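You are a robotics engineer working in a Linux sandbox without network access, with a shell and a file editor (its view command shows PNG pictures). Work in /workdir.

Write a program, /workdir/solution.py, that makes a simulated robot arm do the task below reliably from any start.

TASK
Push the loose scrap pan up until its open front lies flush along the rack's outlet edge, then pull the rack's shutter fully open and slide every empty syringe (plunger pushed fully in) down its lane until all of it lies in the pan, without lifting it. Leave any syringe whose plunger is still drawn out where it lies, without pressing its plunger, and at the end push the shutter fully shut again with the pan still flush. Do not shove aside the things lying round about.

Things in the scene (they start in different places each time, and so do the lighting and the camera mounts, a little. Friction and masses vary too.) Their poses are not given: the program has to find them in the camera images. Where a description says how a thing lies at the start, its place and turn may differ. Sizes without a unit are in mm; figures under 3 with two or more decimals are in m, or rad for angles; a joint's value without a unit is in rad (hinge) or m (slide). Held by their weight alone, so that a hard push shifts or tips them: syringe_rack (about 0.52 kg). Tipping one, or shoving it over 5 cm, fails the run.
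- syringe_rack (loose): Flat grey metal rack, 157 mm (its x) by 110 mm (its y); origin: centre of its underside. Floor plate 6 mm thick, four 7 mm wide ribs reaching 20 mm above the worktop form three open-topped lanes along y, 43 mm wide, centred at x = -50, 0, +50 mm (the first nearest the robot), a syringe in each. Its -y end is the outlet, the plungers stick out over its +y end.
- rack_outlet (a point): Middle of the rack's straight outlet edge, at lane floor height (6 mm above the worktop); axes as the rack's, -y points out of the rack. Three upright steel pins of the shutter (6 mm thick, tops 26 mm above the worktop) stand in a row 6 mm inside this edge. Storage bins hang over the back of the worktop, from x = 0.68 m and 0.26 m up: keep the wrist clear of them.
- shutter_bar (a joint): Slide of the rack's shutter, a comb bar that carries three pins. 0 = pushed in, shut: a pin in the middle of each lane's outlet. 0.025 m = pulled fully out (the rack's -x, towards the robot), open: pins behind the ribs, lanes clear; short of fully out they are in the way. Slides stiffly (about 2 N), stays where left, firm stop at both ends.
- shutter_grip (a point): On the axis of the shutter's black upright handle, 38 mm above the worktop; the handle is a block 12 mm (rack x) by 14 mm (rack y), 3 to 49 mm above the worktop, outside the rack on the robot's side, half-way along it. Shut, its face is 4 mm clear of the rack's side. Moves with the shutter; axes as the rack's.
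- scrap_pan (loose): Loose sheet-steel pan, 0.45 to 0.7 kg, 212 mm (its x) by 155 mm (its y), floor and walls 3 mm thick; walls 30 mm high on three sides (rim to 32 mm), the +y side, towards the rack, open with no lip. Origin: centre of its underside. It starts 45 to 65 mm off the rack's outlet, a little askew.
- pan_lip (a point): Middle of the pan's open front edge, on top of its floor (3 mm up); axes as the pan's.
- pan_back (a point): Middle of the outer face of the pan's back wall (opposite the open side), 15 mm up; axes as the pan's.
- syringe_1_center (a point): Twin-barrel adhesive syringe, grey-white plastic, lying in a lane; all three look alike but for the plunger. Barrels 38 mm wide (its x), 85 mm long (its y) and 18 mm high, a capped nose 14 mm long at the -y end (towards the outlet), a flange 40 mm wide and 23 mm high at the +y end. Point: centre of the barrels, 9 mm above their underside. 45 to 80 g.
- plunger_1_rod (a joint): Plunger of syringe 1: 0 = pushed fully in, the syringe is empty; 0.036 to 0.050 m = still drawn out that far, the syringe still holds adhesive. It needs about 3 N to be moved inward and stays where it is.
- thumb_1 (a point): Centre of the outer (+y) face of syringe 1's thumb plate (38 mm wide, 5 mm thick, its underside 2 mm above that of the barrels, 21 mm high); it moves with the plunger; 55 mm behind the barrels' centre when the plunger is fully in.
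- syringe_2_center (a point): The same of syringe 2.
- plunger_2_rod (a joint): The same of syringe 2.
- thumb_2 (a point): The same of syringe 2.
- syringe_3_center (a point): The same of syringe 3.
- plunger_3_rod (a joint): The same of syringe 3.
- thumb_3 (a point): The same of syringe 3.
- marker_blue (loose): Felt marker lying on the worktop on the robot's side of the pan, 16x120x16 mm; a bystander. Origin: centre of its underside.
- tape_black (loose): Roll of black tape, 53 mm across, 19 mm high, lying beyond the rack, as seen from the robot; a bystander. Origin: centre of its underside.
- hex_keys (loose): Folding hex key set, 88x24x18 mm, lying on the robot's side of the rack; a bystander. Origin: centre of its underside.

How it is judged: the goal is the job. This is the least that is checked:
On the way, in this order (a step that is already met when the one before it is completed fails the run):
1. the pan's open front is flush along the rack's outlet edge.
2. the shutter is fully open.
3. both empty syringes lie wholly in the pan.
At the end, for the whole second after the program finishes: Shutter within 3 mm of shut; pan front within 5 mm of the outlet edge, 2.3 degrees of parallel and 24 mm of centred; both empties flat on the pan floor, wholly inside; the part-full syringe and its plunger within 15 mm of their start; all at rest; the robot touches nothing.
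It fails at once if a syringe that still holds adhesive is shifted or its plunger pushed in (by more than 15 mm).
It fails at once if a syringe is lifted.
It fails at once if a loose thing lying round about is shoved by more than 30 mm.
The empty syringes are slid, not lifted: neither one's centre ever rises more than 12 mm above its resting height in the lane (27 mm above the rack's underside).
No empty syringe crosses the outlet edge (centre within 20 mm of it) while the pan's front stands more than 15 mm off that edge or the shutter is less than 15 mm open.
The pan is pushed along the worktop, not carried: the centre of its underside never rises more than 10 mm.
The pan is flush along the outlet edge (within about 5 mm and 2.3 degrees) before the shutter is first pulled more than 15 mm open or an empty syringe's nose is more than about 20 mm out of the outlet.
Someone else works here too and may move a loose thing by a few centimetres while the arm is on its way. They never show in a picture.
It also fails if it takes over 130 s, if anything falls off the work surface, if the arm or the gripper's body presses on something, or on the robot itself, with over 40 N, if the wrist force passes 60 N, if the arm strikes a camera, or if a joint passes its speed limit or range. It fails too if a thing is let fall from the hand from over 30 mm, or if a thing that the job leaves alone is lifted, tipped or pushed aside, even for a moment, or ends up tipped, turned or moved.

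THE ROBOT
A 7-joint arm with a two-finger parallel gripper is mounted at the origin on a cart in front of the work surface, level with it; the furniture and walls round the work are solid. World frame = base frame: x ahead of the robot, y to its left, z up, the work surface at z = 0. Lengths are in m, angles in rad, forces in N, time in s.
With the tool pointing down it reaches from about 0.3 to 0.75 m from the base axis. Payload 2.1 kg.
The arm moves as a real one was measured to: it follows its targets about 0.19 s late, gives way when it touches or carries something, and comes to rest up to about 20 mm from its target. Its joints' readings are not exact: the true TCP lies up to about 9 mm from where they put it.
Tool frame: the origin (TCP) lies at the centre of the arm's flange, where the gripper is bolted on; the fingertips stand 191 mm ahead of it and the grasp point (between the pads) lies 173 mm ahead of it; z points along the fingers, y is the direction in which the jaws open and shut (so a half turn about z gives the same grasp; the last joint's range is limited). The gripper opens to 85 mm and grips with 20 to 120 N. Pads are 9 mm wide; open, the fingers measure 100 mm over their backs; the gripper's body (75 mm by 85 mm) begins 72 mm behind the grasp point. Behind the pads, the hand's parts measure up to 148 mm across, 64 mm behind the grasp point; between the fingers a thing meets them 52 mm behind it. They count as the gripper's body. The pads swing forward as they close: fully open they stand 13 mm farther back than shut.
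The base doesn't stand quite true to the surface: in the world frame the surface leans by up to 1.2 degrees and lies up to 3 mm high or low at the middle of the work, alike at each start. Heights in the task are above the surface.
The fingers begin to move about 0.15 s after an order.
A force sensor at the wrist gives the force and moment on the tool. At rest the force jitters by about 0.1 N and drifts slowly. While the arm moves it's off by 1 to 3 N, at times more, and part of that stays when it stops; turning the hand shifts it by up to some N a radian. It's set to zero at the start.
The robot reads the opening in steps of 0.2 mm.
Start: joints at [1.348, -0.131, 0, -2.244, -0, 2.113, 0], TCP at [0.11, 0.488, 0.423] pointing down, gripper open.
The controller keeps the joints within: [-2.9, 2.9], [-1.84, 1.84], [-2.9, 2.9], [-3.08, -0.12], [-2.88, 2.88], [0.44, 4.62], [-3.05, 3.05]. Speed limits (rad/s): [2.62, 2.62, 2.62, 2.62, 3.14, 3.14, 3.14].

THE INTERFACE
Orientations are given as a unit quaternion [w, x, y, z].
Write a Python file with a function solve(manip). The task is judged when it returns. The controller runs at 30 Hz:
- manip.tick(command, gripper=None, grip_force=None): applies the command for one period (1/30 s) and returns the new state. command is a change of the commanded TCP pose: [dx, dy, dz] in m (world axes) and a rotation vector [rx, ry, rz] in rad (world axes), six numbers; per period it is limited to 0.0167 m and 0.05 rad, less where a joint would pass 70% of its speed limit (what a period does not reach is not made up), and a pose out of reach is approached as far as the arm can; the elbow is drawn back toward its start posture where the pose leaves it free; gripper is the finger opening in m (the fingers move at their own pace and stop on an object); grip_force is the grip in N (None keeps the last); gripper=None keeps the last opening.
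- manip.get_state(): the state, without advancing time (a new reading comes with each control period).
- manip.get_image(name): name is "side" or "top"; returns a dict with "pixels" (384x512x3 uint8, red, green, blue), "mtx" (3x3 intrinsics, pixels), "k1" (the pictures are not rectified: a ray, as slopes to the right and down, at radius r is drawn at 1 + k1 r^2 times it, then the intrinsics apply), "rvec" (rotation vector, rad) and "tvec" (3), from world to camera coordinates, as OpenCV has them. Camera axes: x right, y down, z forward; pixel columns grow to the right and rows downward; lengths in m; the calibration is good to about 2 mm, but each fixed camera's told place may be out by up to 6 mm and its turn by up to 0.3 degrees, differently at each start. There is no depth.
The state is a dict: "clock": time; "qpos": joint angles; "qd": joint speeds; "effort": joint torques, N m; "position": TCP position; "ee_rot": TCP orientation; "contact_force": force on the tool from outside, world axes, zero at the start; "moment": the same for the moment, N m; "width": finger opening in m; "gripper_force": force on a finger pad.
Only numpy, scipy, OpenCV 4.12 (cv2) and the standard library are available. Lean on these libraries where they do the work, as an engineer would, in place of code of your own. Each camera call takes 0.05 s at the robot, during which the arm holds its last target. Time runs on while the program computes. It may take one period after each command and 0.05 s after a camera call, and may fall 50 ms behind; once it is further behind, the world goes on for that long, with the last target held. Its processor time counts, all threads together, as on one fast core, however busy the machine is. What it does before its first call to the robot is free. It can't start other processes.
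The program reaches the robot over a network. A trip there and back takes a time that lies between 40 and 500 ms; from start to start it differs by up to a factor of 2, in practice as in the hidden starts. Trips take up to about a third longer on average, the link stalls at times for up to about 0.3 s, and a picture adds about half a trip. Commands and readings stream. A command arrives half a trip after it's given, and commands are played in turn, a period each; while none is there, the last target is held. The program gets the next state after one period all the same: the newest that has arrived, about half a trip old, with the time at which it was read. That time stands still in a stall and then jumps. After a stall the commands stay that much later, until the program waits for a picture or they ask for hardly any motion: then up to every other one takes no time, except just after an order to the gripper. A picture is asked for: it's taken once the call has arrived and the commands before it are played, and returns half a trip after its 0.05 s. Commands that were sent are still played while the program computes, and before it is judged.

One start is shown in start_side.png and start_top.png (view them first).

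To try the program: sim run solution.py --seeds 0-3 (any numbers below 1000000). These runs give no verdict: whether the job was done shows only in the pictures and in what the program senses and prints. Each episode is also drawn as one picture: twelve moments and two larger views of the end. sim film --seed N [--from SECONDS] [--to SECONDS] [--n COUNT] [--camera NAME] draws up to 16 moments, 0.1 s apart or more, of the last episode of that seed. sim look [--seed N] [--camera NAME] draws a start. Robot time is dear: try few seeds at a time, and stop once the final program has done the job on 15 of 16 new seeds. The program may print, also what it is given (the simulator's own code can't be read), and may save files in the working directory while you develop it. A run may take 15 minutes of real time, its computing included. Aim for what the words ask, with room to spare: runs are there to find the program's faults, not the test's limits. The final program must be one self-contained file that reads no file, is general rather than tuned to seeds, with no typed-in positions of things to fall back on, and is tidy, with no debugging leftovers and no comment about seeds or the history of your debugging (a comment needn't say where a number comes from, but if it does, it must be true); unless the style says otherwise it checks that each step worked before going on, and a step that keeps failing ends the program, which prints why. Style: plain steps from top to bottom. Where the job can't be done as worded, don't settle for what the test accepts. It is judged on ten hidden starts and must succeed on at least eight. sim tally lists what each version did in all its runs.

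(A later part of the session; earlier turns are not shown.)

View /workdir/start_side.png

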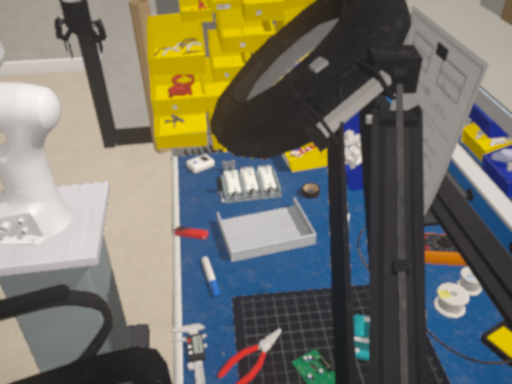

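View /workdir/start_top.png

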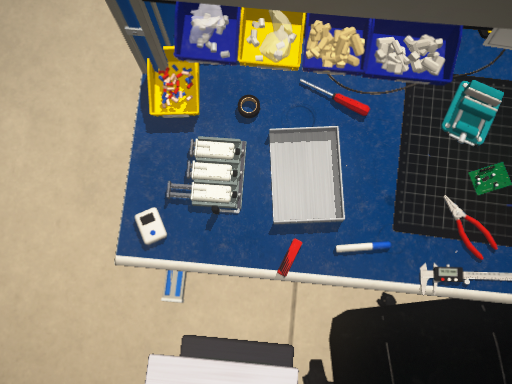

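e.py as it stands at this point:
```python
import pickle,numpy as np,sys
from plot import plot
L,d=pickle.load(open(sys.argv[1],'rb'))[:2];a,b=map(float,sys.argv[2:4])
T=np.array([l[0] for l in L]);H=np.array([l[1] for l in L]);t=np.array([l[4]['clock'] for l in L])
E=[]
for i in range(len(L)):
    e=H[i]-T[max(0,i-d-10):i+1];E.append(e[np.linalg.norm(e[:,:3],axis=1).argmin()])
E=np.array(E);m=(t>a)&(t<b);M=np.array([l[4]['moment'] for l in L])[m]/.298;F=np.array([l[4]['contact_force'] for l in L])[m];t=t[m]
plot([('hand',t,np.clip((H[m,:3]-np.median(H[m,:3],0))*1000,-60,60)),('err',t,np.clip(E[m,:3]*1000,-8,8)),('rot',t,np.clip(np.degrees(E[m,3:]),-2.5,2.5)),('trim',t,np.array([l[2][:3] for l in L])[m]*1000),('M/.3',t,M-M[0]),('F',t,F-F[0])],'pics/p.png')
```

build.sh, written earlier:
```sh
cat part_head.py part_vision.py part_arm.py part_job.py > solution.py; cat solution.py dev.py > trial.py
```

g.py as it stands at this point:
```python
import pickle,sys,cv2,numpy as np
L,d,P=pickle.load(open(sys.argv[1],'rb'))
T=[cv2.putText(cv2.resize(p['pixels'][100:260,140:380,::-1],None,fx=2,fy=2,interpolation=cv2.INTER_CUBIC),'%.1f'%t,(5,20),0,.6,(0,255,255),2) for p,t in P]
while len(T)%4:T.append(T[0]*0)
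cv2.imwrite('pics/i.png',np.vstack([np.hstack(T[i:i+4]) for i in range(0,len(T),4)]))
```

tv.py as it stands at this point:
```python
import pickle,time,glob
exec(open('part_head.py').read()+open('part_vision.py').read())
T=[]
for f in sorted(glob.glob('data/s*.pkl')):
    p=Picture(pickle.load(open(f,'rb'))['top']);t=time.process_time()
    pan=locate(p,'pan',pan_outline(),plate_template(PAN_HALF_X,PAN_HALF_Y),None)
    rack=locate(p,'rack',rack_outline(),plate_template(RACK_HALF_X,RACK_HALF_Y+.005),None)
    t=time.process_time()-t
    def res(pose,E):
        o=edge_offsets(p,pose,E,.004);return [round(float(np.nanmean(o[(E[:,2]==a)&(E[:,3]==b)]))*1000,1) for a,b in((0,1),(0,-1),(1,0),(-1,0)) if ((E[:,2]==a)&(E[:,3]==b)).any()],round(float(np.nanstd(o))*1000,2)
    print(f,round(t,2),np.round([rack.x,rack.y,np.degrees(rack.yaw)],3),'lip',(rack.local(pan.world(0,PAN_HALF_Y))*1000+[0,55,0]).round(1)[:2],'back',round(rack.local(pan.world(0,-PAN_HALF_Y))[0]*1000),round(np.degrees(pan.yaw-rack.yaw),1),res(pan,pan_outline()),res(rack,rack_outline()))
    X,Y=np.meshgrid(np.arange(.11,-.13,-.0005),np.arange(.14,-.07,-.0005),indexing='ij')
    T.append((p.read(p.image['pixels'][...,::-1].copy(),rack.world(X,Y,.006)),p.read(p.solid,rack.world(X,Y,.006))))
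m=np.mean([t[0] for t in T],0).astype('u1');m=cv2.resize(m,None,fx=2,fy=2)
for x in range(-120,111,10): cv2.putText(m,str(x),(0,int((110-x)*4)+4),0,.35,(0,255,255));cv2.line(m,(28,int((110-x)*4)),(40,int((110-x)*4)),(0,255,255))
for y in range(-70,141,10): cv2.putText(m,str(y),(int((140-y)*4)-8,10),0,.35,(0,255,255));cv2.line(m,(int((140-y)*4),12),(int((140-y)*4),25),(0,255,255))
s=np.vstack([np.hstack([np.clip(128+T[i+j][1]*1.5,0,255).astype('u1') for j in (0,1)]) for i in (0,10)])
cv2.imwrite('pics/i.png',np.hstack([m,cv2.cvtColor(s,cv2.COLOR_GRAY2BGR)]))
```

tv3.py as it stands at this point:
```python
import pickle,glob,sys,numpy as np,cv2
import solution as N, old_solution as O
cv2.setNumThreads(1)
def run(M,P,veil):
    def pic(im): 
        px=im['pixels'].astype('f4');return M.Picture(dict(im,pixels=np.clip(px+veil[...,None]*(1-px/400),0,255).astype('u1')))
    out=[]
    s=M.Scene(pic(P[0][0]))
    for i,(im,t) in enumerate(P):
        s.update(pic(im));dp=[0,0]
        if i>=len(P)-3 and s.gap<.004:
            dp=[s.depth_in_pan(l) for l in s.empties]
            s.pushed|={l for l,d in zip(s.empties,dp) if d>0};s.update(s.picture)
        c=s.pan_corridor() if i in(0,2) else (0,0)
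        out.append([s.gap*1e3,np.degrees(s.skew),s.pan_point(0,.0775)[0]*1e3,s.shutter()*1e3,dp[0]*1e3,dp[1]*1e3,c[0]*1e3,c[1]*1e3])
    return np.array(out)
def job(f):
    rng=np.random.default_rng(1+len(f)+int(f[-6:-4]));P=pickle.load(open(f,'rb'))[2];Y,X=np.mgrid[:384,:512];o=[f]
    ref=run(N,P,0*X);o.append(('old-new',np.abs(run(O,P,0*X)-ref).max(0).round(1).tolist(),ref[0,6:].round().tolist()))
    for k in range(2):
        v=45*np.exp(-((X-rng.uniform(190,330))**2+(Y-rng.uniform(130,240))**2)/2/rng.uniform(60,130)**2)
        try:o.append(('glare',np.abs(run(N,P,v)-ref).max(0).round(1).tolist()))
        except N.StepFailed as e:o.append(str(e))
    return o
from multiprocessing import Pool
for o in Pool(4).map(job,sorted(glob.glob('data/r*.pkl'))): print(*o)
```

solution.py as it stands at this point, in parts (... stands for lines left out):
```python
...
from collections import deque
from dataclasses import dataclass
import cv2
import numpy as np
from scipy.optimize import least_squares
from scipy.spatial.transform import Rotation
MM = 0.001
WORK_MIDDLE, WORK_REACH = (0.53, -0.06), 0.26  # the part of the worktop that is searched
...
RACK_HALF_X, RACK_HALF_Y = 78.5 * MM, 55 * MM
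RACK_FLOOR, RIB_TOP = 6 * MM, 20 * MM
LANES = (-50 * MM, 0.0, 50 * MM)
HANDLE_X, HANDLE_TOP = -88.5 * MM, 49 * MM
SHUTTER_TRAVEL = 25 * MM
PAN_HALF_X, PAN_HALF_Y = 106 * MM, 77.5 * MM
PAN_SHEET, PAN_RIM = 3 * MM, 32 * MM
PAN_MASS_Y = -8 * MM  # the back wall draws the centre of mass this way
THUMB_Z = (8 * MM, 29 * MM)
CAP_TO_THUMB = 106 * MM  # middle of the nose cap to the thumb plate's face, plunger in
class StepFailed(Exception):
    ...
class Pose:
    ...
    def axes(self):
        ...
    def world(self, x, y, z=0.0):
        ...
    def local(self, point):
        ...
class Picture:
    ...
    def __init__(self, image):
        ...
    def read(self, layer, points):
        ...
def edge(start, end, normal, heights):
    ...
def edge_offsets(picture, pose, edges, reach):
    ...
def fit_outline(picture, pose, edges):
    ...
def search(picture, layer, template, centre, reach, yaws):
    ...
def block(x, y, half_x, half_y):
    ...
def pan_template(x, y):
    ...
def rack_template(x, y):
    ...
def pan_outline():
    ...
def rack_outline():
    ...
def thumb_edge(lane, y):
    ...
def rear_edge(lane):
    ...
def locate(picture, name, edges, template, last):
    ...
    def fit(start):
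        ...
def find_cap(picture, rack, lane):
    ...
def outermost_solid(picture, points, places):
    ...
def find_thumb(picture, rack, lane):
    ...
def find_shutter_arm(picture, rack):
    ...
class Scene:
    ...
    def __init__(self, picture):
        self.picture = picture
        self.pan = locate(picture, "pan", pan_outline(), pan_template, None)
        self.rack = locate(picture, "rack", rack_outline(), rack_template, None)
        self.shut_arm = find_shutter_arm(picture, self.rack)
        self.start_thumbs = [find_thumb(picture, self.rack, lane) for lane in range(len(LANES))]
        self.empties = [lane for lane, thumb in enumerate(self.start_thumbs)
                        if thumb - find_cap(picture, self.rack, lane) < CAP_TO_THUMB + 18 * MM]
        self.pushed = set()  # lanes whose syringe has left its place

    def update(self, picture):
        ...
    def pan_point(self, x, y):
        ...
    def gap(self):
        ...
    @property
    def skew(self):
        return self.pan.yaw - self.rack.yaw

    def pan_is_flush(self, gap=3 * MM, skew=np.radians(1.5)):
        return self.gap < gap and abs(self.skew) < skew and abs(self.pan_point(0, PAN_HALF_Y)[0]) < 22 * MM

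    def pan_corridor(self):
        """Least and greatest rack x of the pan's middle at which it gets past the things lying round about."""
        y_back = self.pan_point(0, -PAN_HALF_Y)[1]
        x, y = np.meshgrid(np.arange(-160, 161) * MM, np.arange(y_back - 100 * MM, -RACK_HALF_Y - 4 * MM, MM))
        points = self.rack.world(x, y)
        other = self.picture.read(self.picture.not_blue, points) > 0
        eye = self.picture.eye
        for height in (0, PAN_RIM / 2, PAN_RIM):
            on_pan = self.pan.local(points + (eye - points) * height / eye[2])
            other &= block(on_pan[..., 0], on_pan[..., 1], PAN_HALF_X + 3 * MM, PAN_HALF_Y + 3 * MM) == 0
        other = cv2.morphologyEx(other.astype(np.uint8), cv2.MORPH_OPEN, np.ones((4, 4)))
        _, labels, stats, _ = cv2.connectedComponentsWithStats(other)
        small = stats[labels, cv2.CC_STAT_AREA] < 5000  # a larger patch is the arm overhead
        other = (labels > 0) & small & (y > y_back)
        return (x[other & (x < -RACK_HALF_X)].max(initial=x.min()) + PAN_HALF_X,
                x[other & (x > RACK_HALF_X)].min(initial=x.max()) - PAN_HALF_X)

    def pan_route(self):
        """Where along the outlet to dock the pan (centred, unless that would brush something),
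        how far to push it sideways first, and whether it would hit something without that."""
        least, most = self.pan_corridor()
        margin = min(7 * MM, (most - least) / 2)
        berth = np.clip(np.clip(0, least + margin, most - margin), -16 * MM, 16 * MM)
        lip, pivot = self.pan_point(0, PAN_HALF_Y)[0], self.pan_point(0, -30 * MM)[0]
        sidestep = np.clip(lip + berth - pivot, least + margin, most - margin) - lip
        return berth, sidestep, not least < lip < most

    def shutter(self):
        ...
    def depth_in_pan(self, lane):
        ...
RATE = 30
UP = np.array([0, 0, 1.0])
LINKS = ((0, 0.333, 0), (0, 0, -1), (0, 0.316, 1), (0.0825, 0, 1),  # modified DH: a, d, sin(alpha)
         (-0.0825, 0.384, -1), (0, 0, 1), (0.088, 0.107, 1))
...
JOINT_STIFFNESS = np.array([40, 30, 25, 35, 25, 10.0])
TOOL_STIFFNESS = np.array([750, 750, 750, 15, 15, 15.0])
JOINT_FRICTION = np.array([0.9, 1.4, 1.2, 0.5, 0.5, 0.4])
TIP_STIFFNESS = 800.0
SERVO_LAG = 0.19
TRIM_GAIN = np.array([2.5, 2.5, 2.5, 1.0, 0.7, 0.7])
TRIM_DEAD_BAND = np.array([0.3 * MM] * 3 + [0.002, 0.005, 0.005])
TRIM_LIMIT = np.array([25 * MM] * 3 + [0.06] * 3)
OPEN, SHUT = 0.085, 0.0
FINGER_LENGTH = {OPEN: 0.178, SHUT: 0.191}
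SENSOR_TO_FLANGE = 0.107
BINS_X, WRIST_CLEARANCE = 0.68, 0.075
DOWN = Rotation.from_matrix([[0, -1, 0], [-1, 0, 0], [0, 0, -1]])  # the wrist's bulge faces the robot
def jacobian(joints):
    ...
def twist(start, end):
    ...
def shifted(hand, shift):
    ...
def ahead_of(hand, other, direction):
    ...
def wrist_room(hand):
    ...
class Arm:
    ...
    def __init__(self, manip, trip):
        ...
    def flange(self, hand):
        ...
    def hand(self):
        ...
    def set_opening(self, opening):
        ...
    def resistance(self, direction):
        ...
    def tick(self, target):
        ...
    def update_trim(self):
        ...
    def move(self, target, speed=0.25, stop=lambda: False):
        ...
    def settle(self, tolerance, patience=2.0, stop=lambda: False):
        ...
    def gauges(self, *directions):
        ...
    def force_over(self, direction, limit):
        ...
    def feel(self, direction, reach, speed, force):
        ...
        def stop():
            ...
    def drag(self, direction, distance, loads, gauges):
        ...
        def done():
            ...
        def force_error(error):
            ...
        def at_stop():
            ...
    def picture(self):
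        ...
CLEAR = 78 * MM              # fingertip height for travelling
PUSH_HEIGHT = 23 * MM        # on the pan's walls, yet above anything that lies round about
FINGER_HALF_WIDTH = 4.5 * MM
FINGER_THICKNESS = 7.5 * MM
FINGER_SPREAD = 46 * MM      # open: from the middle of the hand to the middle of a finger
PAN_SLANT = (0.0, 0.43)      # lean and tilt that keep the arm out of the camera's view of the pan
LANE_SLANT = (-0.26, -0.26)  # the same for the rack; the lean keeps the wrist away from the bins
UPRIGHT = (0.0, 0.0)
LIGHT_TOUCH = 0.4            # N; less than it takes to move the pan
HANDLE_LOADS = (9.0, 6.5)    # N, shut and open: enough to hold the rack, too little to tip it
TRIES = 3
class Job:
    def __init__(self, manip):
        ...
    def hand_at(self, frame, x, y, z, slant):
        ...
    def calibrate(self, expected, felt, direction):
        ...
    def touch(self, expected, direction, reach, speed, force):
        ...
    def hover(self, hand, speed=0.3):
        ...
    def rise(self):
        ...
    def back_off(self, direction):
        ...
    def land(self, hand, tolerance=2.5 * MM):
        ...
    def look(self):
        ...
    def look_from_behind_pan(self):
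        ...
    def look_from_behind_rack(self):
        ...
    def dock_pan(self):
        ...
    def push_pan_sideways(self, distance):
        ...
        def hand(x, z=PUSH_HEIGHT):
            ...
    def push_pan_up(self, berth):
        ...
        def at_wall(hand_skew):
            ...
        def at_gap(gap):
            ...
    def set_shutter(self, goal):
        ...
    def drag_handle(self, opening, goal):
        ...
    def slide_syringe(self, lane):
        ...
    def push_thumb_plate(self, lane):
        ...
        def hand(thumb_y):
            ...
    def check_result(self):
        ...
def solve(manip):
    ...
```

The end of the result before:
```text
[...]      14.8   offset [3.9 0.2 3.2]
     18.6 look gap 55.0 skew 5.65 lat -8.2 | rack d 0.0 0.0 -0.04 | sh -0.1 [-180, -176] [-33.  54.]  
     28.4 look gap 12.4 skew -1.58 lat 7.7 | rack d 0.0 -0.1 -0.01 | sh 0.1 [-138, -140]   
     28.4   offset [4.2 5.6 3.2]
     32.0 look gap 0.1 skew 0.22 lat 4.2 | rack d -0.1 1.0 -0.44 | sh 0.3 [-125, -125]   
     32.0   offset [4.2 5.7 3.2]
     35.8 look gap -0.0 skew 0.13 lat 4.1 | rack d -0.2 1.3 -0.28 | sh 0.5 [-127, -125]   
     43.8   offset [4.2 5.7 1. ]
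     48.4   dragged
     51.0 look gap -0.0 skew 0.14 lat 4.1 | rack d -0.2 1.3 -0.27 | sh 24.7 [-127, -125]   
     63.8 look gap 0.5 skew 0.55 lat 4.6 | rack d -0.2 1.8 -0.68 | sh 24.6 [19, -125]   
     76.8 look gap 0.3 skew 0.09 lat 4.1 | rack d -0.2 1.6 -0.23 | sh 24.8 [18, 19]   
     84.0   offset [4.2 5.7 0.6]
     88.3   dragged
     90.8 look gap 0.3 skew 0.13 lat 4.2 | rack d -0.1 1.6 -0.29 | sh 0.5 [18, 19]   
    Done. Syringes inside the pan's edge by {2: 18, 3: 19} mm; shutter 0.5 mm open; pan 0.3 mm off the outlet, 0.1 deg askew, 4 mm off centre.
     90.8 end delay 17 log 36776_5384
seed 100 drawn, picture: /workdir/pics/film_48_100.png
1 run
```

```bash
cd /workdir; sim run solution.py --seeds 200-207 | grep -v -e printed: ; sim tally | tail -1
```

```text
seed 200: ran (95.08 s, 2.19 s of it while the program computed)
  peaks (forces smoothed over 0.04 s; joint_speed as a share of its limit): {'wrist_N': 12.08, 'joint_speed': 0.62}
    Done. Syringes inside the pan's edge by {2: 20, 3: 20} mm; shutter -0.0 mm open; pan 0.3 mm off the outlet, 0.1 deg askew, 1 mm off centre.
seed 201: ran (90.81 s, 1.74 s of it while the program computed)
  peaks (forces smoothed over 0.04 s; joint_speed as a share of its limit): {'wrist_N': 9.16, 'joint_speed': 0.67}
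    Done. Syringes inside the pan's edge by {1: 20, 2: 21} mm; shutter 0.0 mm open; pan 0.4 mm off the outlet, -0.4 deg askew, 0 mm off centre.
seed 202: ran (94.02 s, 2.0 s of it while the program computed)
  peaks (forces smoothed over 0.04 s; joint_speed as a share of its limit): {'wrist_N': 9.12, 'joint_speed': 0.65}
    Done. Syringes inside the pan's edge by {1: 18, 3: 20} mm; shutter -0.1 mm open; pan 0.5 mm off the outlet, 0.1 deg askew, 1 mm off centre.
seed 203: ran (92.5 s, 2.12 s of it while the program computed)
  peaks (forces smoothed over 0.04 s; joint_speed as a share of its limit): {'wrist_N': 10.46, 'joint_speed': 0.62}
    Done. Syringes inside the pan's edge by {1: 19, 3: 19} mm; shutter -0.5 mm open; pan 0.9 mm off the outlet, -0.3 deg askew, 1 mm off centre.
seed 204: ran (85.32 s, 1.2 s of it while the program computed)
  peaks (forces smoothed over 0.04 s; joint_speed as a share of its limit): {'wrist_N': 9.93, 'joint_speed': 0.6}
    Done. Syringes inside the pan's edge by {1: 21, 2: 21} mm; shutter -0.1 mm open; pan -0.6 mm off the outlet, -0.1 deg askew, 3 mm off centre.
seed 205: ran (89.6 s, 1.26 s of it while the program computed)
  peaks (forces smoothed over 0.04 s; joint_speed as a share of its limit): {'wrist_N': 10.3, 'joint_speed': 0.61}
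    Done. Syringes inside the pan's edge by {2: 23, 3: 22} mm; shutter -0.1 mm open; pan 0.5 mm off the outlet, 0.1 deg askew, 1 mm off centre.
seed 206: ran (97.73 s, 1.56 s of it while the program computed)
  peaks (forces smoothed over 0.04 s; joint_speed as a share of its limit): {'wrist_N': 11.44, 'joint_speed': 0.64}
    Done. Syringes inside the pan's edge by {1: 18, 3: 18} mm; shutter -0.3 mm open; pan -0.5 mm off the outlet, 0.0 deg askew, 2 mm off centre.
seed 207: ran (85.68 s, 1.35 s of it while the program computed)
  peaks (forces smoothed over 0.04 s; joint_speed as a share of its limit): {'wrist_N': 10.51, 'joint_speed': 0.63}
    Done. Syringes inside the pan's edge by {1: 21, 3: 19} mm; shutter -0.2 mm open; pan 0.9 mm off the outlet, 0.2 deg askew, 1 mm off centre.
seed 200 drawn, picture: /workdir/pics/film_56_200.png
seed 201 drawn, picture: /workdir/pics/film_56_201.png
seed 202 drawn, picture: /workdir/pics/film_56_202.png
seed 203 drawn, picture: /workdir/pics/film_56_203.png
seed 204 drawn, picture: /workdir/pics/film_56_204.png
seed 205 drawn, picture: /workdir/pics/film_56_205.png
seed 206 drawn, picture: /workdir/pics/film_56_206.png
seed 207 drawn, picture: /workdir/pics/film_56_207.png
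8 run
version 17, solution.py as it stands: 8 runs, on seeds 200-207; peak wrist force 12 N, highest fall 0 mm, largest shift of a thing to be left alone 1 mm
```

```bash
cd /workdir; sim run solution.py --seeds 208-215 | grep -v -e printed: -e drawn; sim tally | tail -1; python3 - <<'E'
import cv2,glob,numpy as np
T=[]
for s in range(200,216):
    im=cv2.imread(sorted(glob.glob(f'pics/film_*_{s}.png'))[-1])[675+90:675+340,140:460]
    T.append(cv2.putText(cv2.resize(im,None,fx=1.5,fy=1.5,interpolation=cv2.INTER_CUBIC),str(s),(5,20),0,.7,(0,255,255),2))
cv2.imwrite('pics/i.png',np.vstack([np.hstack(T[i:i+4]) for i in range(0,16,4)]))
E
```

View /workdir/pics/i.png

```text
seed 208: ran (89.64 s, 1.45 s of it while the program computed)
  peaks (forces smoothed over 0.04 s; joint_speed as a share of its limit): {'wrist_N': 11.43, 'joint_speed': 0.68}
    Done. Syringes inside the pan's edge by {1: 19, 3: 20} mm; shutter 0.1 mm open; pan -0.6 mm off the outlet, 0.1 deg askew, 3 mm off centre.
seed 209: ran (94.63 s, 1.73 s of it while the program computed)
  peaks (forces smoothed over 0.04 s; joint_speed as a share of its limit): {'wrist_N': 12.33, 'joint_speed': 0.63}
    Done. Syringes inside the pan's edge by {1: 19, 2: 20} mm; shutter 0.2 mm open; pan -0.6 mm off the outlet, -0.0 deg askew, 4 mm off centre.
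seed 210: ran (96.17 s, 1.52 s of it while the program computed)
  peaks (forces smoothed over 0.04 s; joint_speed as a share of its limit): {'wrist_N': 10.71, 'joint_speed': 0.63}
    Done. Syringes inside the pan's edge by {1: 20, 3: 19} mm; shutter -0.1 mm open; pan 0.0 mm off the outlet, 0.2 deg askew, 3 mm off centre.
seed 211: ran (86.33 s, 1.49 s of it while the program computed)
  peaks (forces smoothed over 0.04 s; joint_speed as a share of its limit): {'wrist_N': 11.12, 'joint_speed': 0.69}
    Done. Syringes inside the pan's edge by {1: 24, 2: 21} mm; shutter -0.2 mm open; pan 0.0 mm off the outlet, 0.0 deg askew, 0 mm off centre.
seed 212: ran (98.8 s, 1.24 s of it while the program computed)
  peaks (forces smoothed over 0.04 s; joint_speed as a share of its limit): {'wrist_N': 12.05, 'joint_speed': 0.6}
    Done. Syringes inside the pan's edge by {1: 19, 3: 19} mm; shutter -0.2 mm open; pan -0.2 mm off the outlet, -0.1 deg askew, 2 mm off centre.
seed 213: ran (86.18 s, 1.68 s of it while the program computed)
  peaks (forces smoothed over 0.04 s; joint_speed as a share of its limit): {'wrist_N': 10.36, 'joint_speed': 0.62}
    Done. Syringes inside the pan's edge by {1: 21, 3: 20} mm; shutter 0.1 mm open; pan 0.3 mm off the outlet, 0.0 deg askew, -0 mm off centre.
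seed 214: ran (83.23 s, 1.38 s of it while the program computed)
  peaks (forces smoothed over 0.04 s; joint_speed as a share of its limit): {'wrist_N': 10.61, 'joint_speed': 0.64}
    Done. Syringes inside the pan's edge by {1: 19, 2: 20} mm; shutter -0.2 mm open; pan 0.4 mm off the outlet, 0.2 deg askew, 1 mm off centre.
seed 215: ran (95.34 s, 1.45 s of it while the program computed)
  peaks (forces smoothed over 0.04 s; joint_speed as a share of its limit): {'wrist_N': 11.28, 'joint_speed': 0.65}
    Done. Syringes inside the pan's edge by {1: 19, 2: 21} mm; shutter -0.1 mm open; pan -0.3 mm off the outlet, 0.3 deg askew, -1 mm off centre.
8 run
version 17, solution.py as it stands: 16 runs, on seeds 200-215; peak wrist force 12 N, highest fall 0 mm, largest shift of a thing to be left alone 8 mm
```

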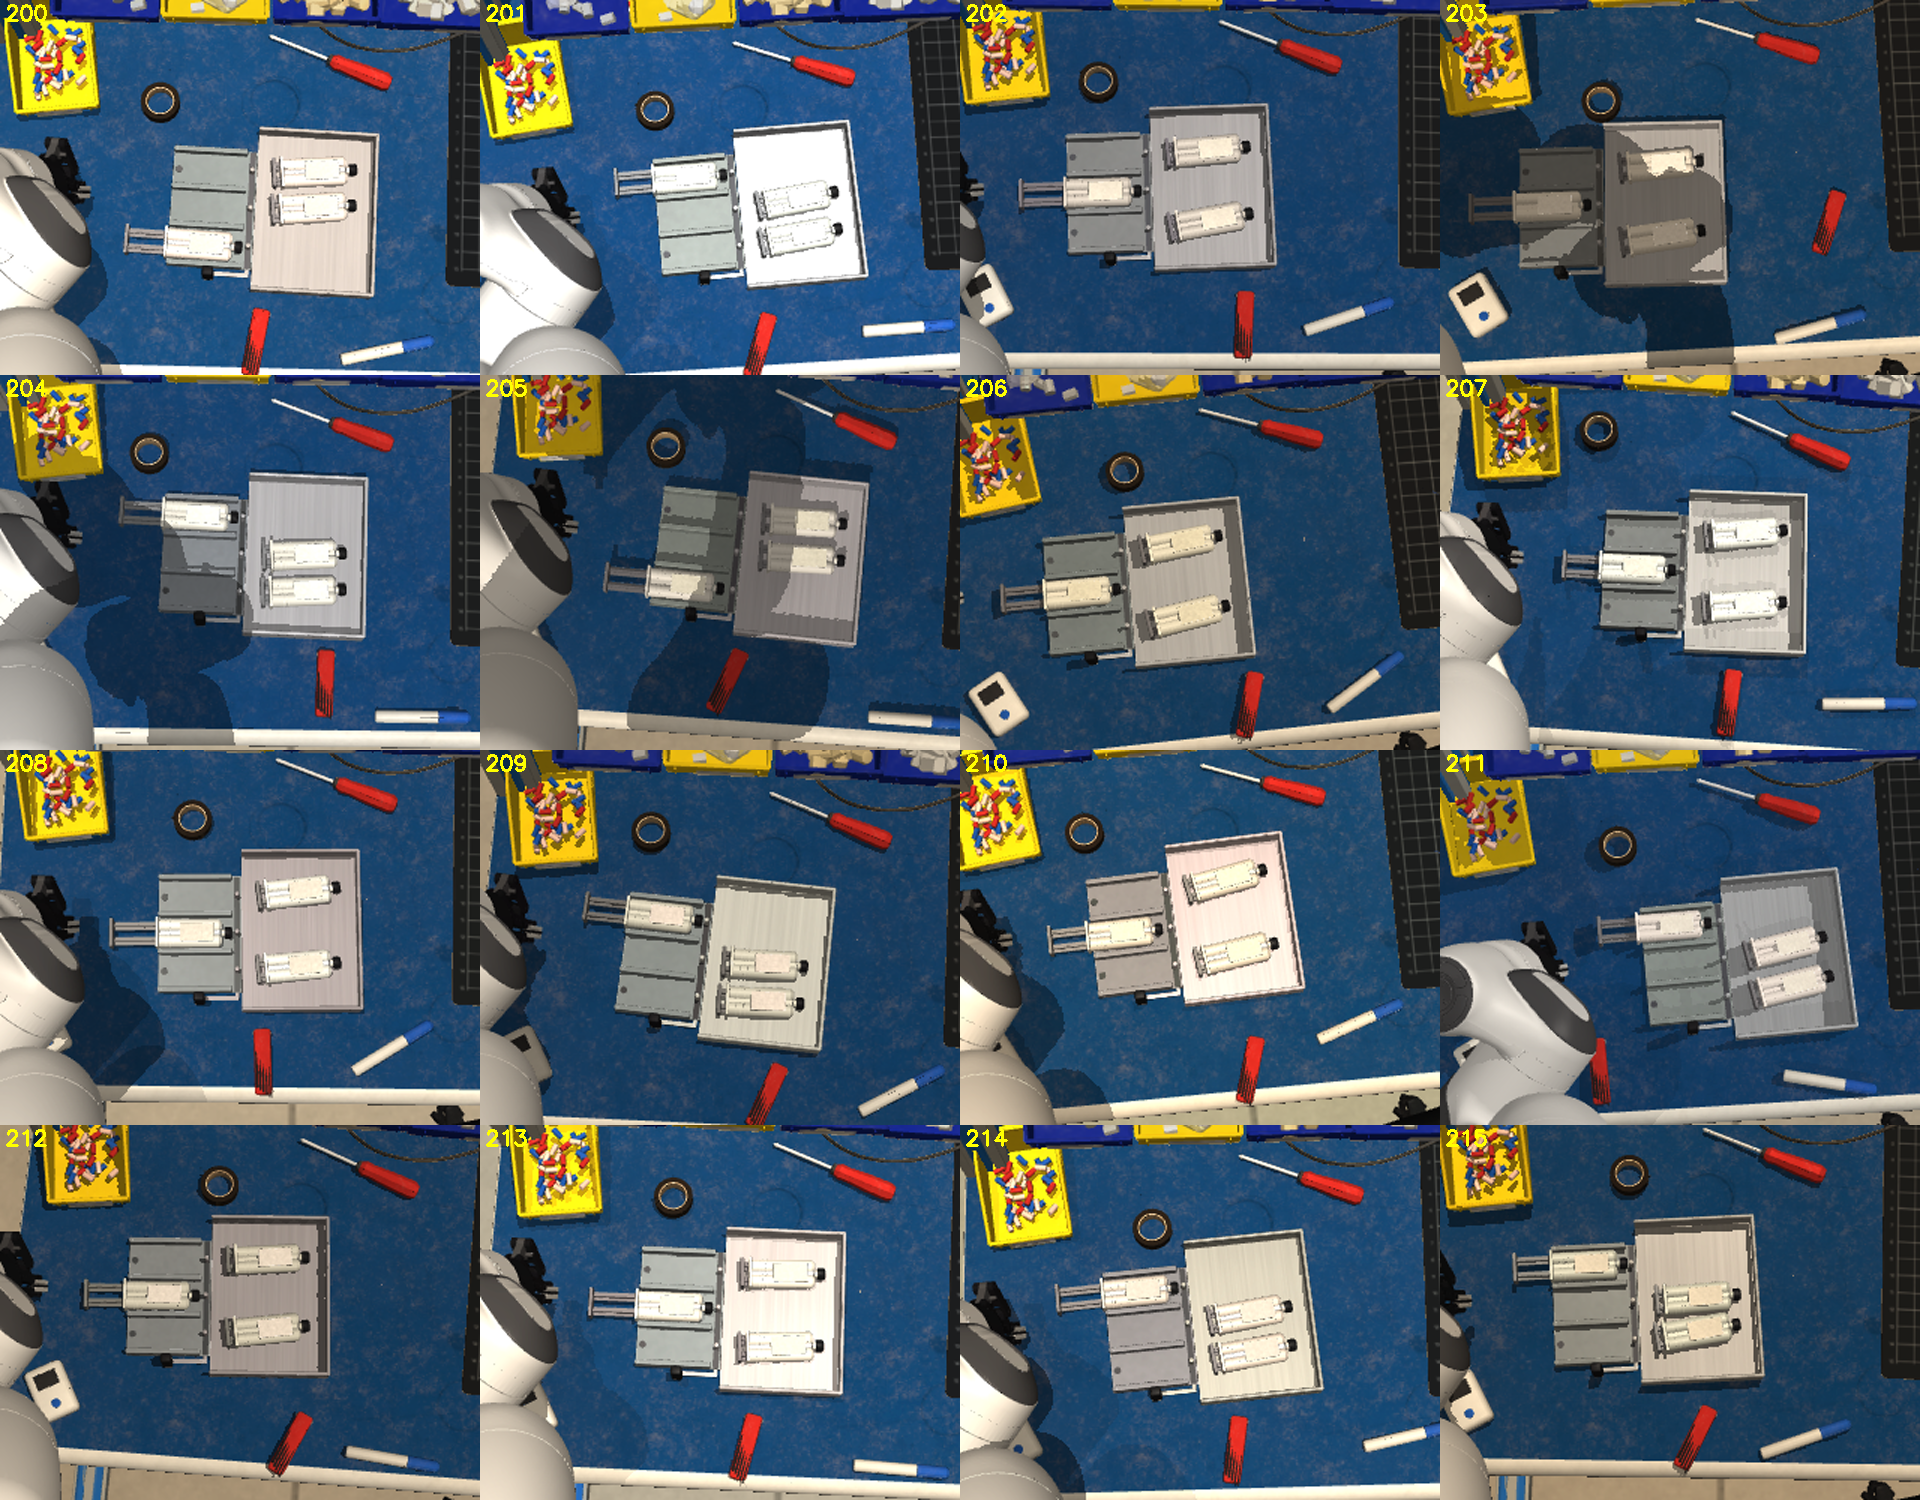

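```bash
cd /workdir; for s in $(seq 208 215); do p=$(sim film --seed $s --from 0 --to 82 --n 2 --camera top | grep -o '/workdir.*png'); cp $p pics/cmp_$s.png; done; python3 - <<'E'
import cv2,numpy as np
T=[]
for s in range(208,216):
    im=cv2.imread(f'pics/cmp_{s}.png');h,w=im.shape[:2]
    if s==208:print(im.shape)
    W=h*4//3;a,b=im[:,:W],im[:,W:2*W]
    g=[cv2.cvtColor(x,6) for x in (a,b)];d=np.dstack([g[0],g[1],g[1]])
    d=d[int(h*.2):int(h*.78),int(W*.22):int(W*.78)]
    T.append(cv2.putText(cv2.resize(d,(480,375),interpolation=cv2.INTER_CUBIC),str(s),(5,20),0,.7,(0,255,255),2))
cv2.imwrite('pics/i.png',np.vstack([np.hstack(T[i:i+4]) for i in (0,4)]))
E
```

View /workdir/pics/i.png

```text
(450, 1200, 3)
```

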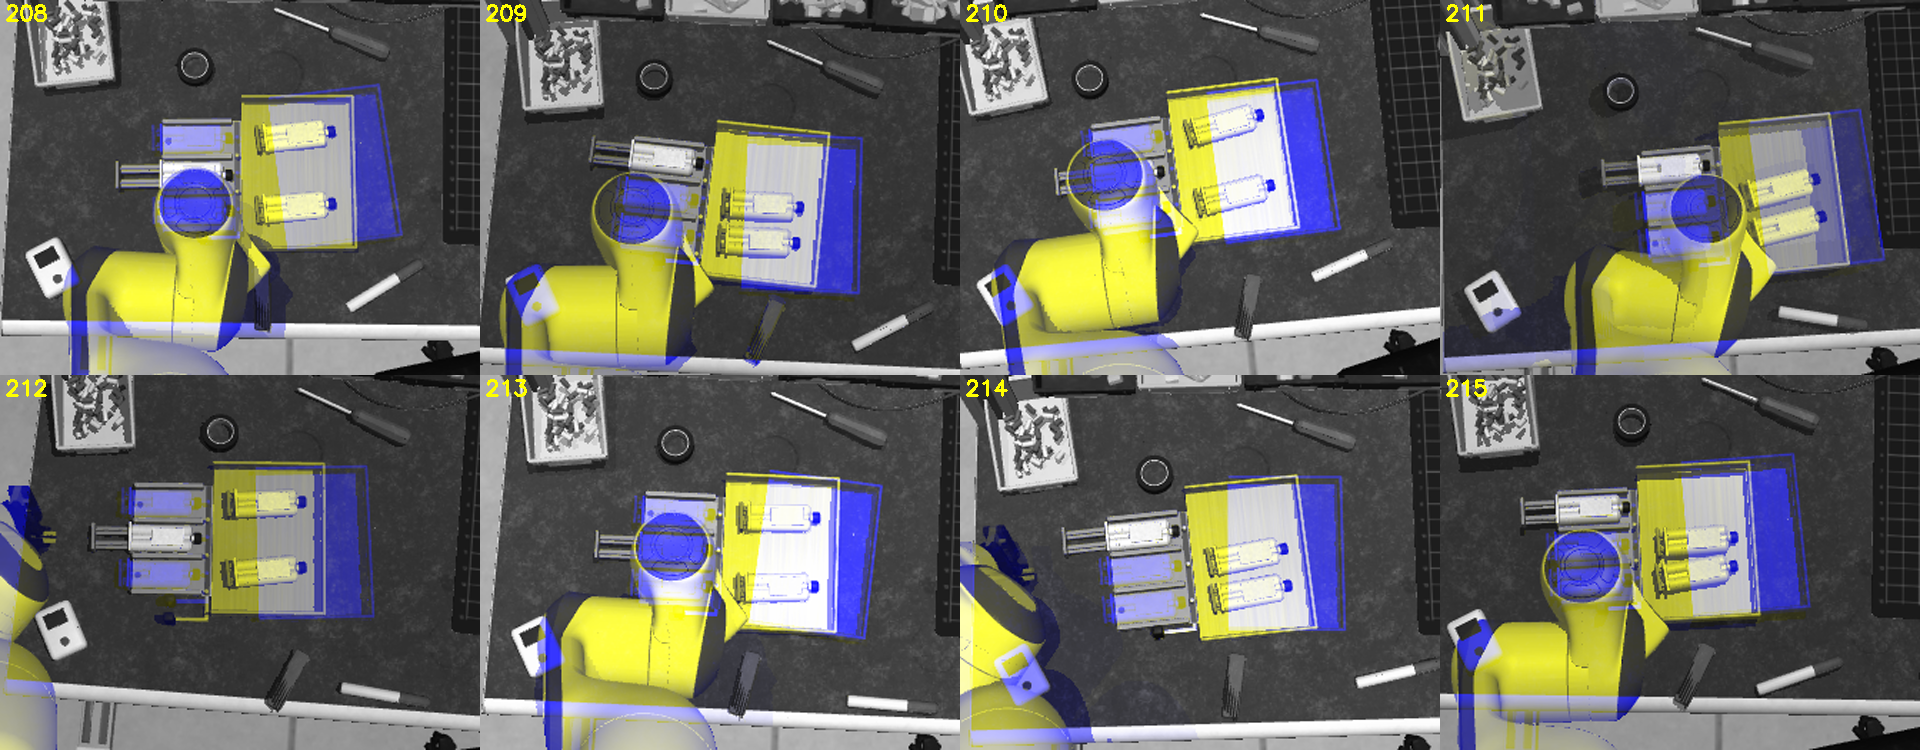

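```bash
cd /workdir; sim run trial.py --seeds 209 | tee o.txt | head -14; k=$(grep -o 'log .*' o.txt | cut -c5-); python3 - <<E
import pickle,cv2,numpy as np
P=pickle.load(open('data/r$k.pkl','rb'))[2]
cv2.imwrite('pics/i.png',np.hstack([cv2.resize(p['pixels'][130:310,220:380,::-1],None,fx=3,fy=3,interpolation=cv2.INTER_CUBIC) for p,t in P[:4]]))
E
python3 e.py data/r$k.pkl 6 30; sim tally | tail -2
```

View /workdir/pics/i.png

View /workdir/pics/p.png

```text
seed 209: ran (93.31 s, 0.97 s of it while the program computed)
  peaks (forces smoothed over 0.04 s; joint_speed as a share of its limit): {'wrist_N': 11.69, 'joint_speed': 0.62}
  printed:
      0.6 look gap 50.1 skew 3.08 lat -8.2 | rack d 0.0 0.0 0.00 | sh 0.0 [-177, -174] [-8. 54.] [0, 1] [0.558 0.013]
      5.0 look gap 50.1 skew 3.09 lat -8.3 | rack d 0.0 -0.0 -0.01 | sh 0.0 [-177, -174] [-54.  54.]  
     10.8   offset [0.  0.  2.3]
     15.4   offset [ 4.8 -0.   2.3]
     19.3 look gap 50.8 skew 2.81 lat -13.7 | rack d -0.0 -0.0 -0.01 | sh 0.0 [-177, -175] [-14.  54.]  
     28.6 look gap 11.3 skew -1.25 lat 3.3 | rack d 0.0 -0.0 0.01 | sh 0.1 [-134, -135]   
     28.6   offset [5.  3.  2.3]
     32.1 look gap -0.2 skew 0.30 lat 3.0 | rack d 0.1 0.5 -0.75 | sh 0.2 [-124, -124]   
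     32.1   offset [5.  3.3 2.3]
     36.0 look gap -0.3 skew 0.24 lat 3.0 | rack d 0.1 0.5 -0.74 | sh 0.3 [-124, -124]   
     44.0   offset [5.  3.3 0.4]
version 16, trial.py: 2 runs, on seeds 100,209; peak wrist force 12 N, highest fall 0 mm, largest shift of a thing to be left alone 5 mm
version 17, solution.py as it stands: 16 runs, on seeds 200-215; peak wrist force 12 N, highest fall 0 mm, largest shift of a thing to be left alone 8 mm
```

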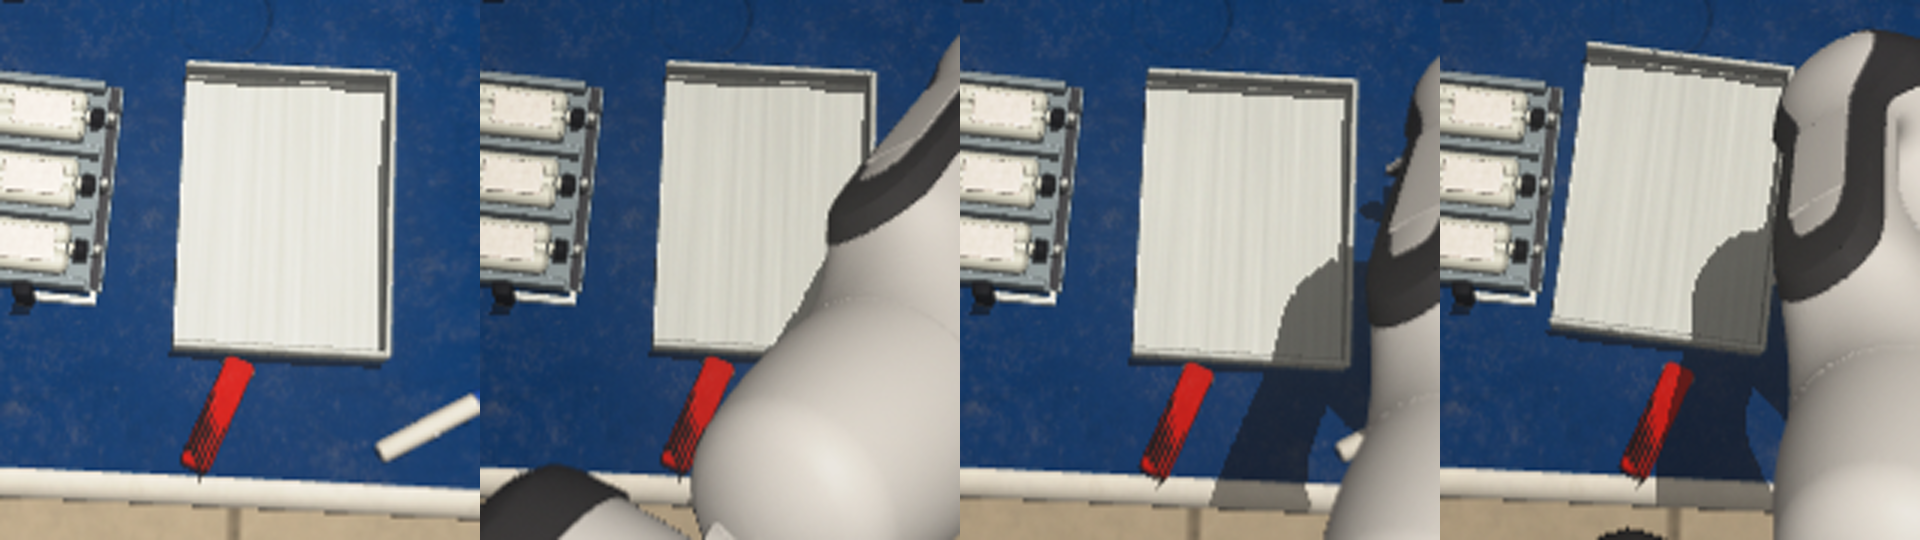

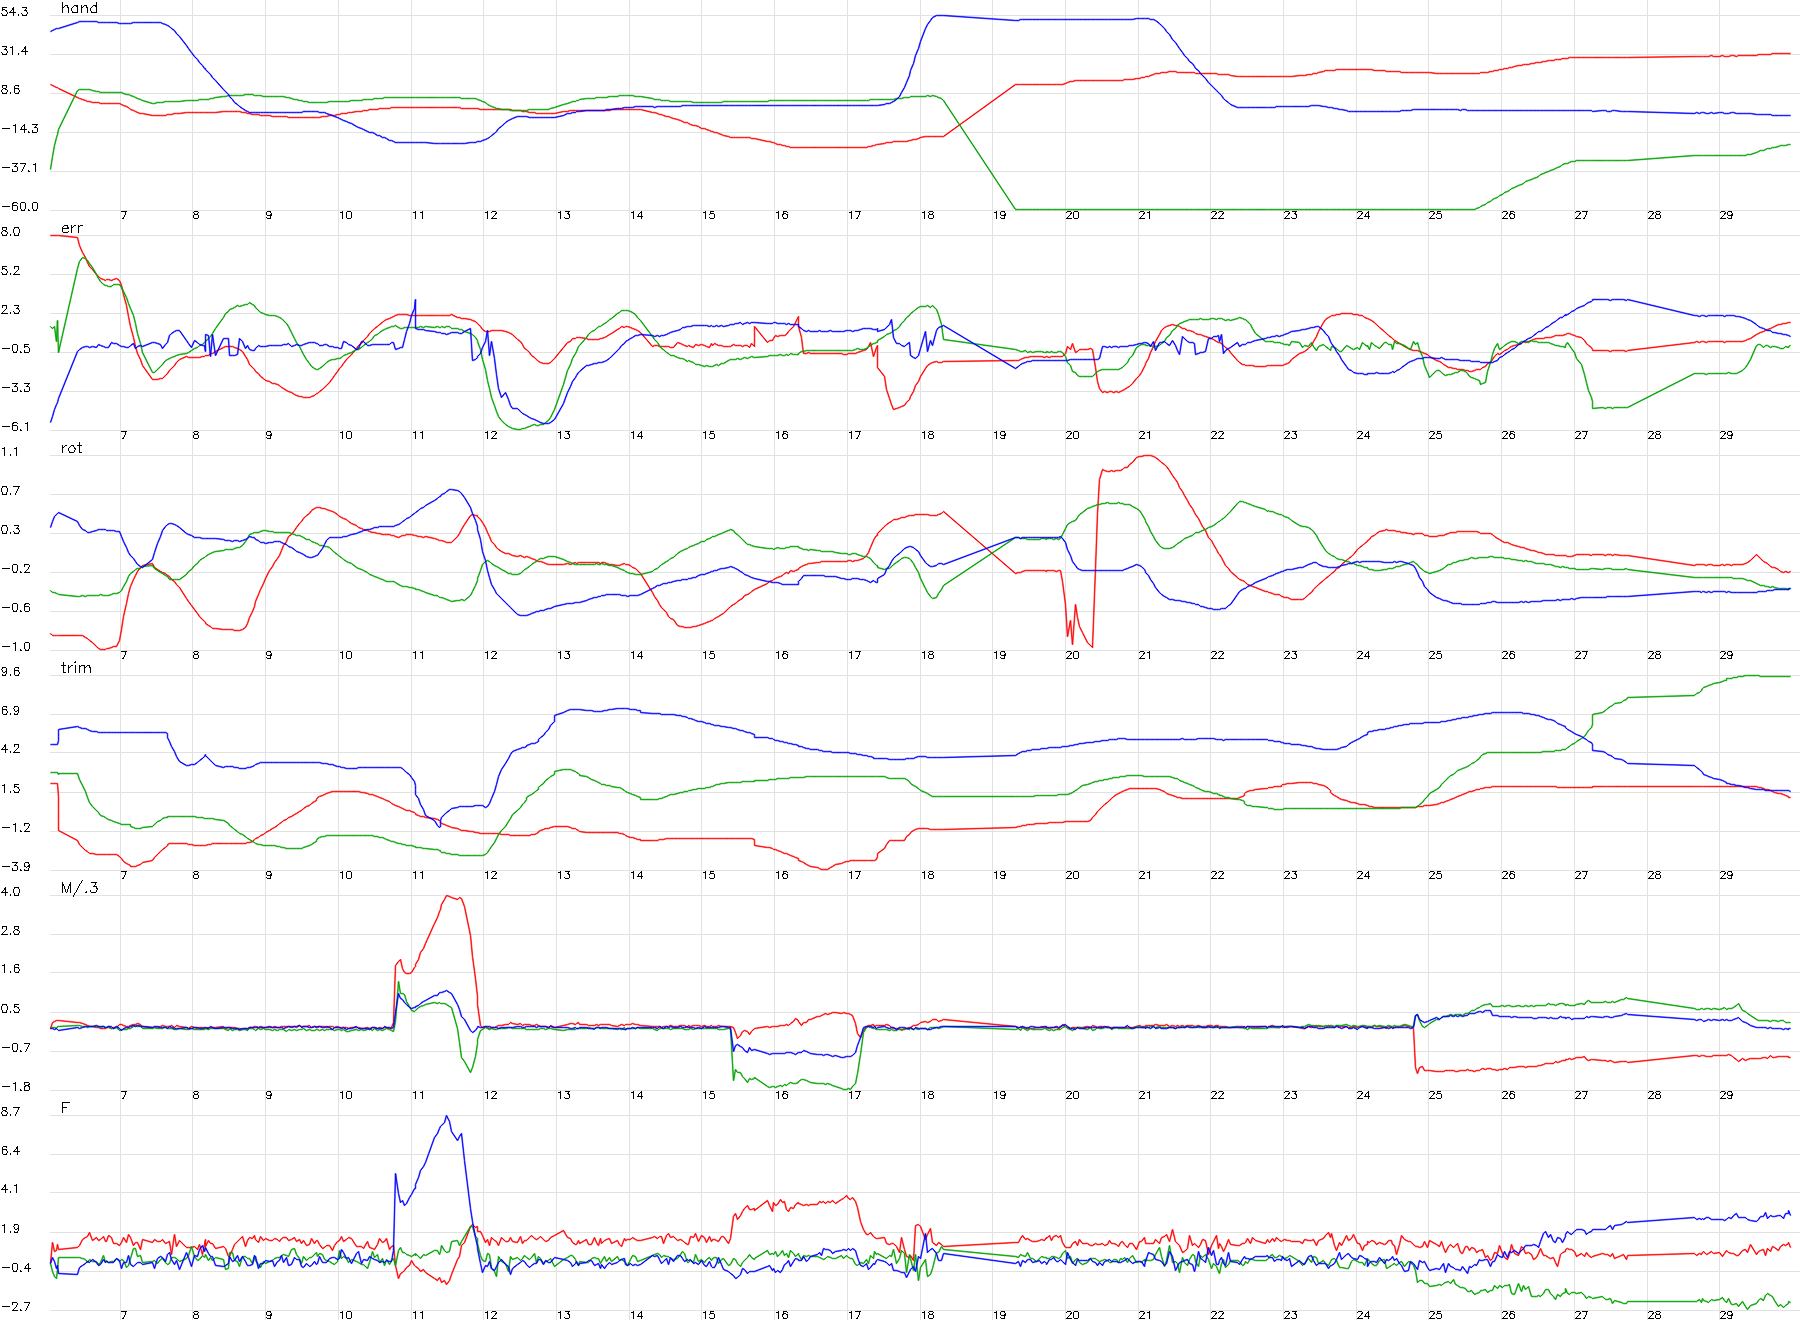

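```bash
cd /workdir; python3 - <<'E'
s=open('part_vision.py').read()
a=s.index('    def pan_corridor');b=s.index('    def pan_route')
s=s[:a]+'''    def bystanders(self):
        """World points of the things that lie beside the pan or its way to the rack."""
        y_back = self.pan_point(0, -PAN_HALF_Y)[1]
        x, y = np.meshgrid(np.arange(-160, 161) * MM, np.arange(y_back - 100 * MM, -RACK_HALF_Y - 4 * MM, MM))
        points = self.rack.world(x, y)
        other = self.picture.read(self.picture.not_blue, points) > 0
        eye = self.picture.eye
        for height in (0, PAN_RIM / 2, PAN_RIM):
            on_pan = self.pan.local(points + (eye - points) * height / eye[2])
            other &= block(on_pan[..., 0], on_pan[..., 1], PAN_HALF_X + 3 * MM, PAN_HALF_Y + 3 * MM) == 0
        other = cv2.morphologyEx(other.astype(np.uint8), cv2.MORPH_OPEN, np.ones((4, 4)))
        _, labels, stats, _ = cv2.connectedComponentsWithStats(other)
        small = stats[labels, cv2.CC_STAT_AREA] < 5000  # a larger patch is the arm overhead
        return points[(labels > 0) & small & (y > y_back)]

    def pan_corridor(self):
        """Least and greatest rack x of the pan's middle at which it gets past the things lying round about."""
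        x = self.rack.local(np.vstack([self.start_bystanders, self.bystanders()]))[:, 0]
        return (x[x < -RACK_HALF_X].max(initial=-160 * MM) + PAN_HALF_X,
                x[x > RACK_HALF_X].min(initial=160 * MM) - PAN_HALF_X)

'''+s[b:]
s=s.replace("        self.pushed = set()","        self.start_bystanders = self.bystanders()  # later on, the arm may hide them\n        self.pushed = set()")
open('part_vision.py','w').write(s)
E
sh build.sh; awk 'length>120' solution.py; python3 - <<'E'
import pickle,glob
from solution import *
for f in glob.glob('data/r*.pkl'):
    P=pickle.load(open(f,'rb'))[2];s=Scene(Picture(P[0][0]));o=[]
    for im,t in P[:3]: s.update(Picture(im));o.append(np.round(np.array(s.pan_corridor())*1e3).tolist())
    print(f,o)
E
sim run solution.py --seeds 209 | grep -v -e printed: -e drawn; sim tally | tail -1;  sim run solution.py --seeds 300-307 | grep -v -e printed: -e drawn; sim tally | tail -1
```

```text
data/r36776_5384.pkl [[-33.0, 54.0], [-33.0, 54.0], [-33.0, 54.0]]
data/r16911_5341.pkl [[-22.0, 54.0], [-22.0, 54.0], [-22.0, 54.0]]
data/r20278_5394.pkl [[-24.0, 54.0], [-24.0, 54.0], [-24.0, 54.0]]
data/r84021_5186.pkl [[-10.0, 53.0], [-10.0, 53.0], [-10.0, 53.0]]
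data/r77481_5228.pkl [[-35.0, 54.0], [-35.0, 54.0], [-35.0, 54.0]]
data/r31628_5488.pkl [[-27.0, 9.0], [-27.0, 9.0], [-27.0, 9.0]]
data/r87547_5294.pkl [[-37.0, 54.0], [-37.0, 54.0], [-37.0, 54.0]]
data/r75125_5310.pkl [[4.0, 54.0], [4.0, 54.0], [4.0, 54.0]]
data/r68773_5391.pkl [[-22.0, 54.0], [-22.0, 54.0], [-22.0, 54.0]]
data/r84345_5255.pkl [[-26.0, 54.0], [-26.0, 54.0], [-26.0, 54.0]]
data/r55674_5265.pkl [[-24.0, 54.0], [-24.0, 54.0], [-24.0, 54.0]]
data/r46323_5292.pkl [[-28.0, 28.0], [-28.0, 28.0], [-28.0, 28.0]]
data/r57261_5121.pkl [[-28.0, 23.0], [-28.0, 23.0], [-28.0, 23.0]]
data/r44474_5199.pkl [[-29.0, 54.0], [-29.0, 54.0], [-29.0, 53.0]]
data/r45655_5352.pkl [[-35.0, 54.0], [-35.0, 54.0], [-36.0, 54.0]]
data/r82223_5481.pkl [[-8.0, 54.0], [-8.0, 54.0], [-8.0, 54.0]]
data/r57930_5421.pkl [[-22.0, 54.0], [-22.0, 54.0], [-22.0, 54.0]]
data/r47570_5429.pkl [[-54.0, 27.0], [-54.0, 27.0], [-54.0, 27.0]]
seed 209: ran (95.72 s, 1.21 s of it while the program computed)
  peaks (forces smoothed over 0.04 s; joint_speed as a share of its limit): {'wrist_N': 12.4, 'joint_speed': 0.63}
    Done. Syringes inside the pan's edge by {1: 19, 2: 20} mm; shutter 0.2 mm open; pan -0.7 mm off the outlet, -0.0 deg askew, 4 mm off centre.
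1 run
version 18, solution.py as it stands: 1 runs, on seeds 209; peak wrist force 12 N, highest fall 0 mm, largest shift of a thing to be left alone 0 mm
seed 300: ran (88.76 s, 1.32 s of it while the program computed)
  peaks (forces smoothed over 0.04 s; joint_speed as a share of its limit): {'wrist_N': 10.98, 'joint_speed': 0.65}
    Done. Syringes inside the pan's edge by {1: 21, 2: 22} mm; shutter 0.0 mm open; pan 0.1 mm off the outlet, 0.1 deg askew, 4 mm off centre.
seed 301: ran (91.07 s, 1.34 s of it while the program computed)
  peaks (forces smoothed over 0.04 s; joint_speed as a share of its limit): {'wrist_N': 10.49, 'joint_speed': 0.68}
    Done. Syringes inside the pan's edge by {2: 20, 3: 20} mm; shutter 0.1 mm open; pan 1.2 mm off the outlet, -0.1 deg askew, -0 mm off centre.
seed 302: ran (88.37 s, 1.15 s of it while the program computed)
  peaks (forces smoothed over 0.04 s; joint_speed as a share of its limit): {'wrist_N': 10.67, 'joint_speed': 0.67}
    Done. Syringes inside the pan's edge by {1: 20, 2: 22} mm; shutter -0.4 mm open; pan 0.1 mm off the outlet, 0.3 deg askew, 1 mm off centre.
seed 303: ran (98.17 s, 1.23 s of it while the program computed)
  peaks (forces smoothed over 0.04 s; joint_speed as a share of its limit): {'wrist_N': 12.96, 'joint_speed': 0.7}
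    Done. Syringes inside the pan's edge by {1: 19, 3: 22} mm; shutter -0.1 mm open; pan 0.2 mm off the outlet, 0.0 deg askew, 21 mm off centre.
seed 304: ran (95.68 s, 1.04 s of it while the program computed)
  peaks (forces smoothed over 0.04 s; joint_speed as a share of its limit): {'wrist_N': 12.09, 'joint_speed': 0.63}
    Done. Syringes inside the pan's edge by {1: 23, 2: 23} mm; shutter 0.3 mm open; pan 0.5 mm off the outlet, -0.3 deg askew, -1 mm off centre.
seed 305: ran (92.23 s, 1.24 s of it while the program computed)
  peaks (forces smoothed over 0.04 s; joint_speed as a share of its limit): {'wrist_N': 10.95, 'joint_speed': 0.69}
    Done. Syringes inside the pan's edge by {2: 23, 3: 20} mm; shutter 0.4 mm open; pan 0.3 mm off the outlet, 0.3 deg askew, -0 mm off centre.
seed 306: ran (30.97 s, 0.71 s of it while the program computed)
  peaks (forces smoothed over 0.04 s; joint_speed as a share of its limit): {'wrist_N': 6.66, 'joint_speed': 0.28}
    Stopped: the pan is not to be seen.
seed 307: ran (88.85 s, 1.02 s of it while the program computed)
  peaks (forces smoothed over 0.04 s; joint_speed as a share of its limit): {'wrist_N': 10.12, 'joint_speed': 0.7}
    Done. Syringes inside the pan's edge by {2: 18, 3: 19} mm; shutter 0.0 mm open; pan 0.9 mm off the outlet, -0.5 deg askew, 5 mm off centre.
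8 run
version 18, solution.py as it stands: 9 runs, on seeds 209,300-307; peak wrist force 13 N, highest fall 0 mm, largest shift of a thing to be left alone 3 mm
```

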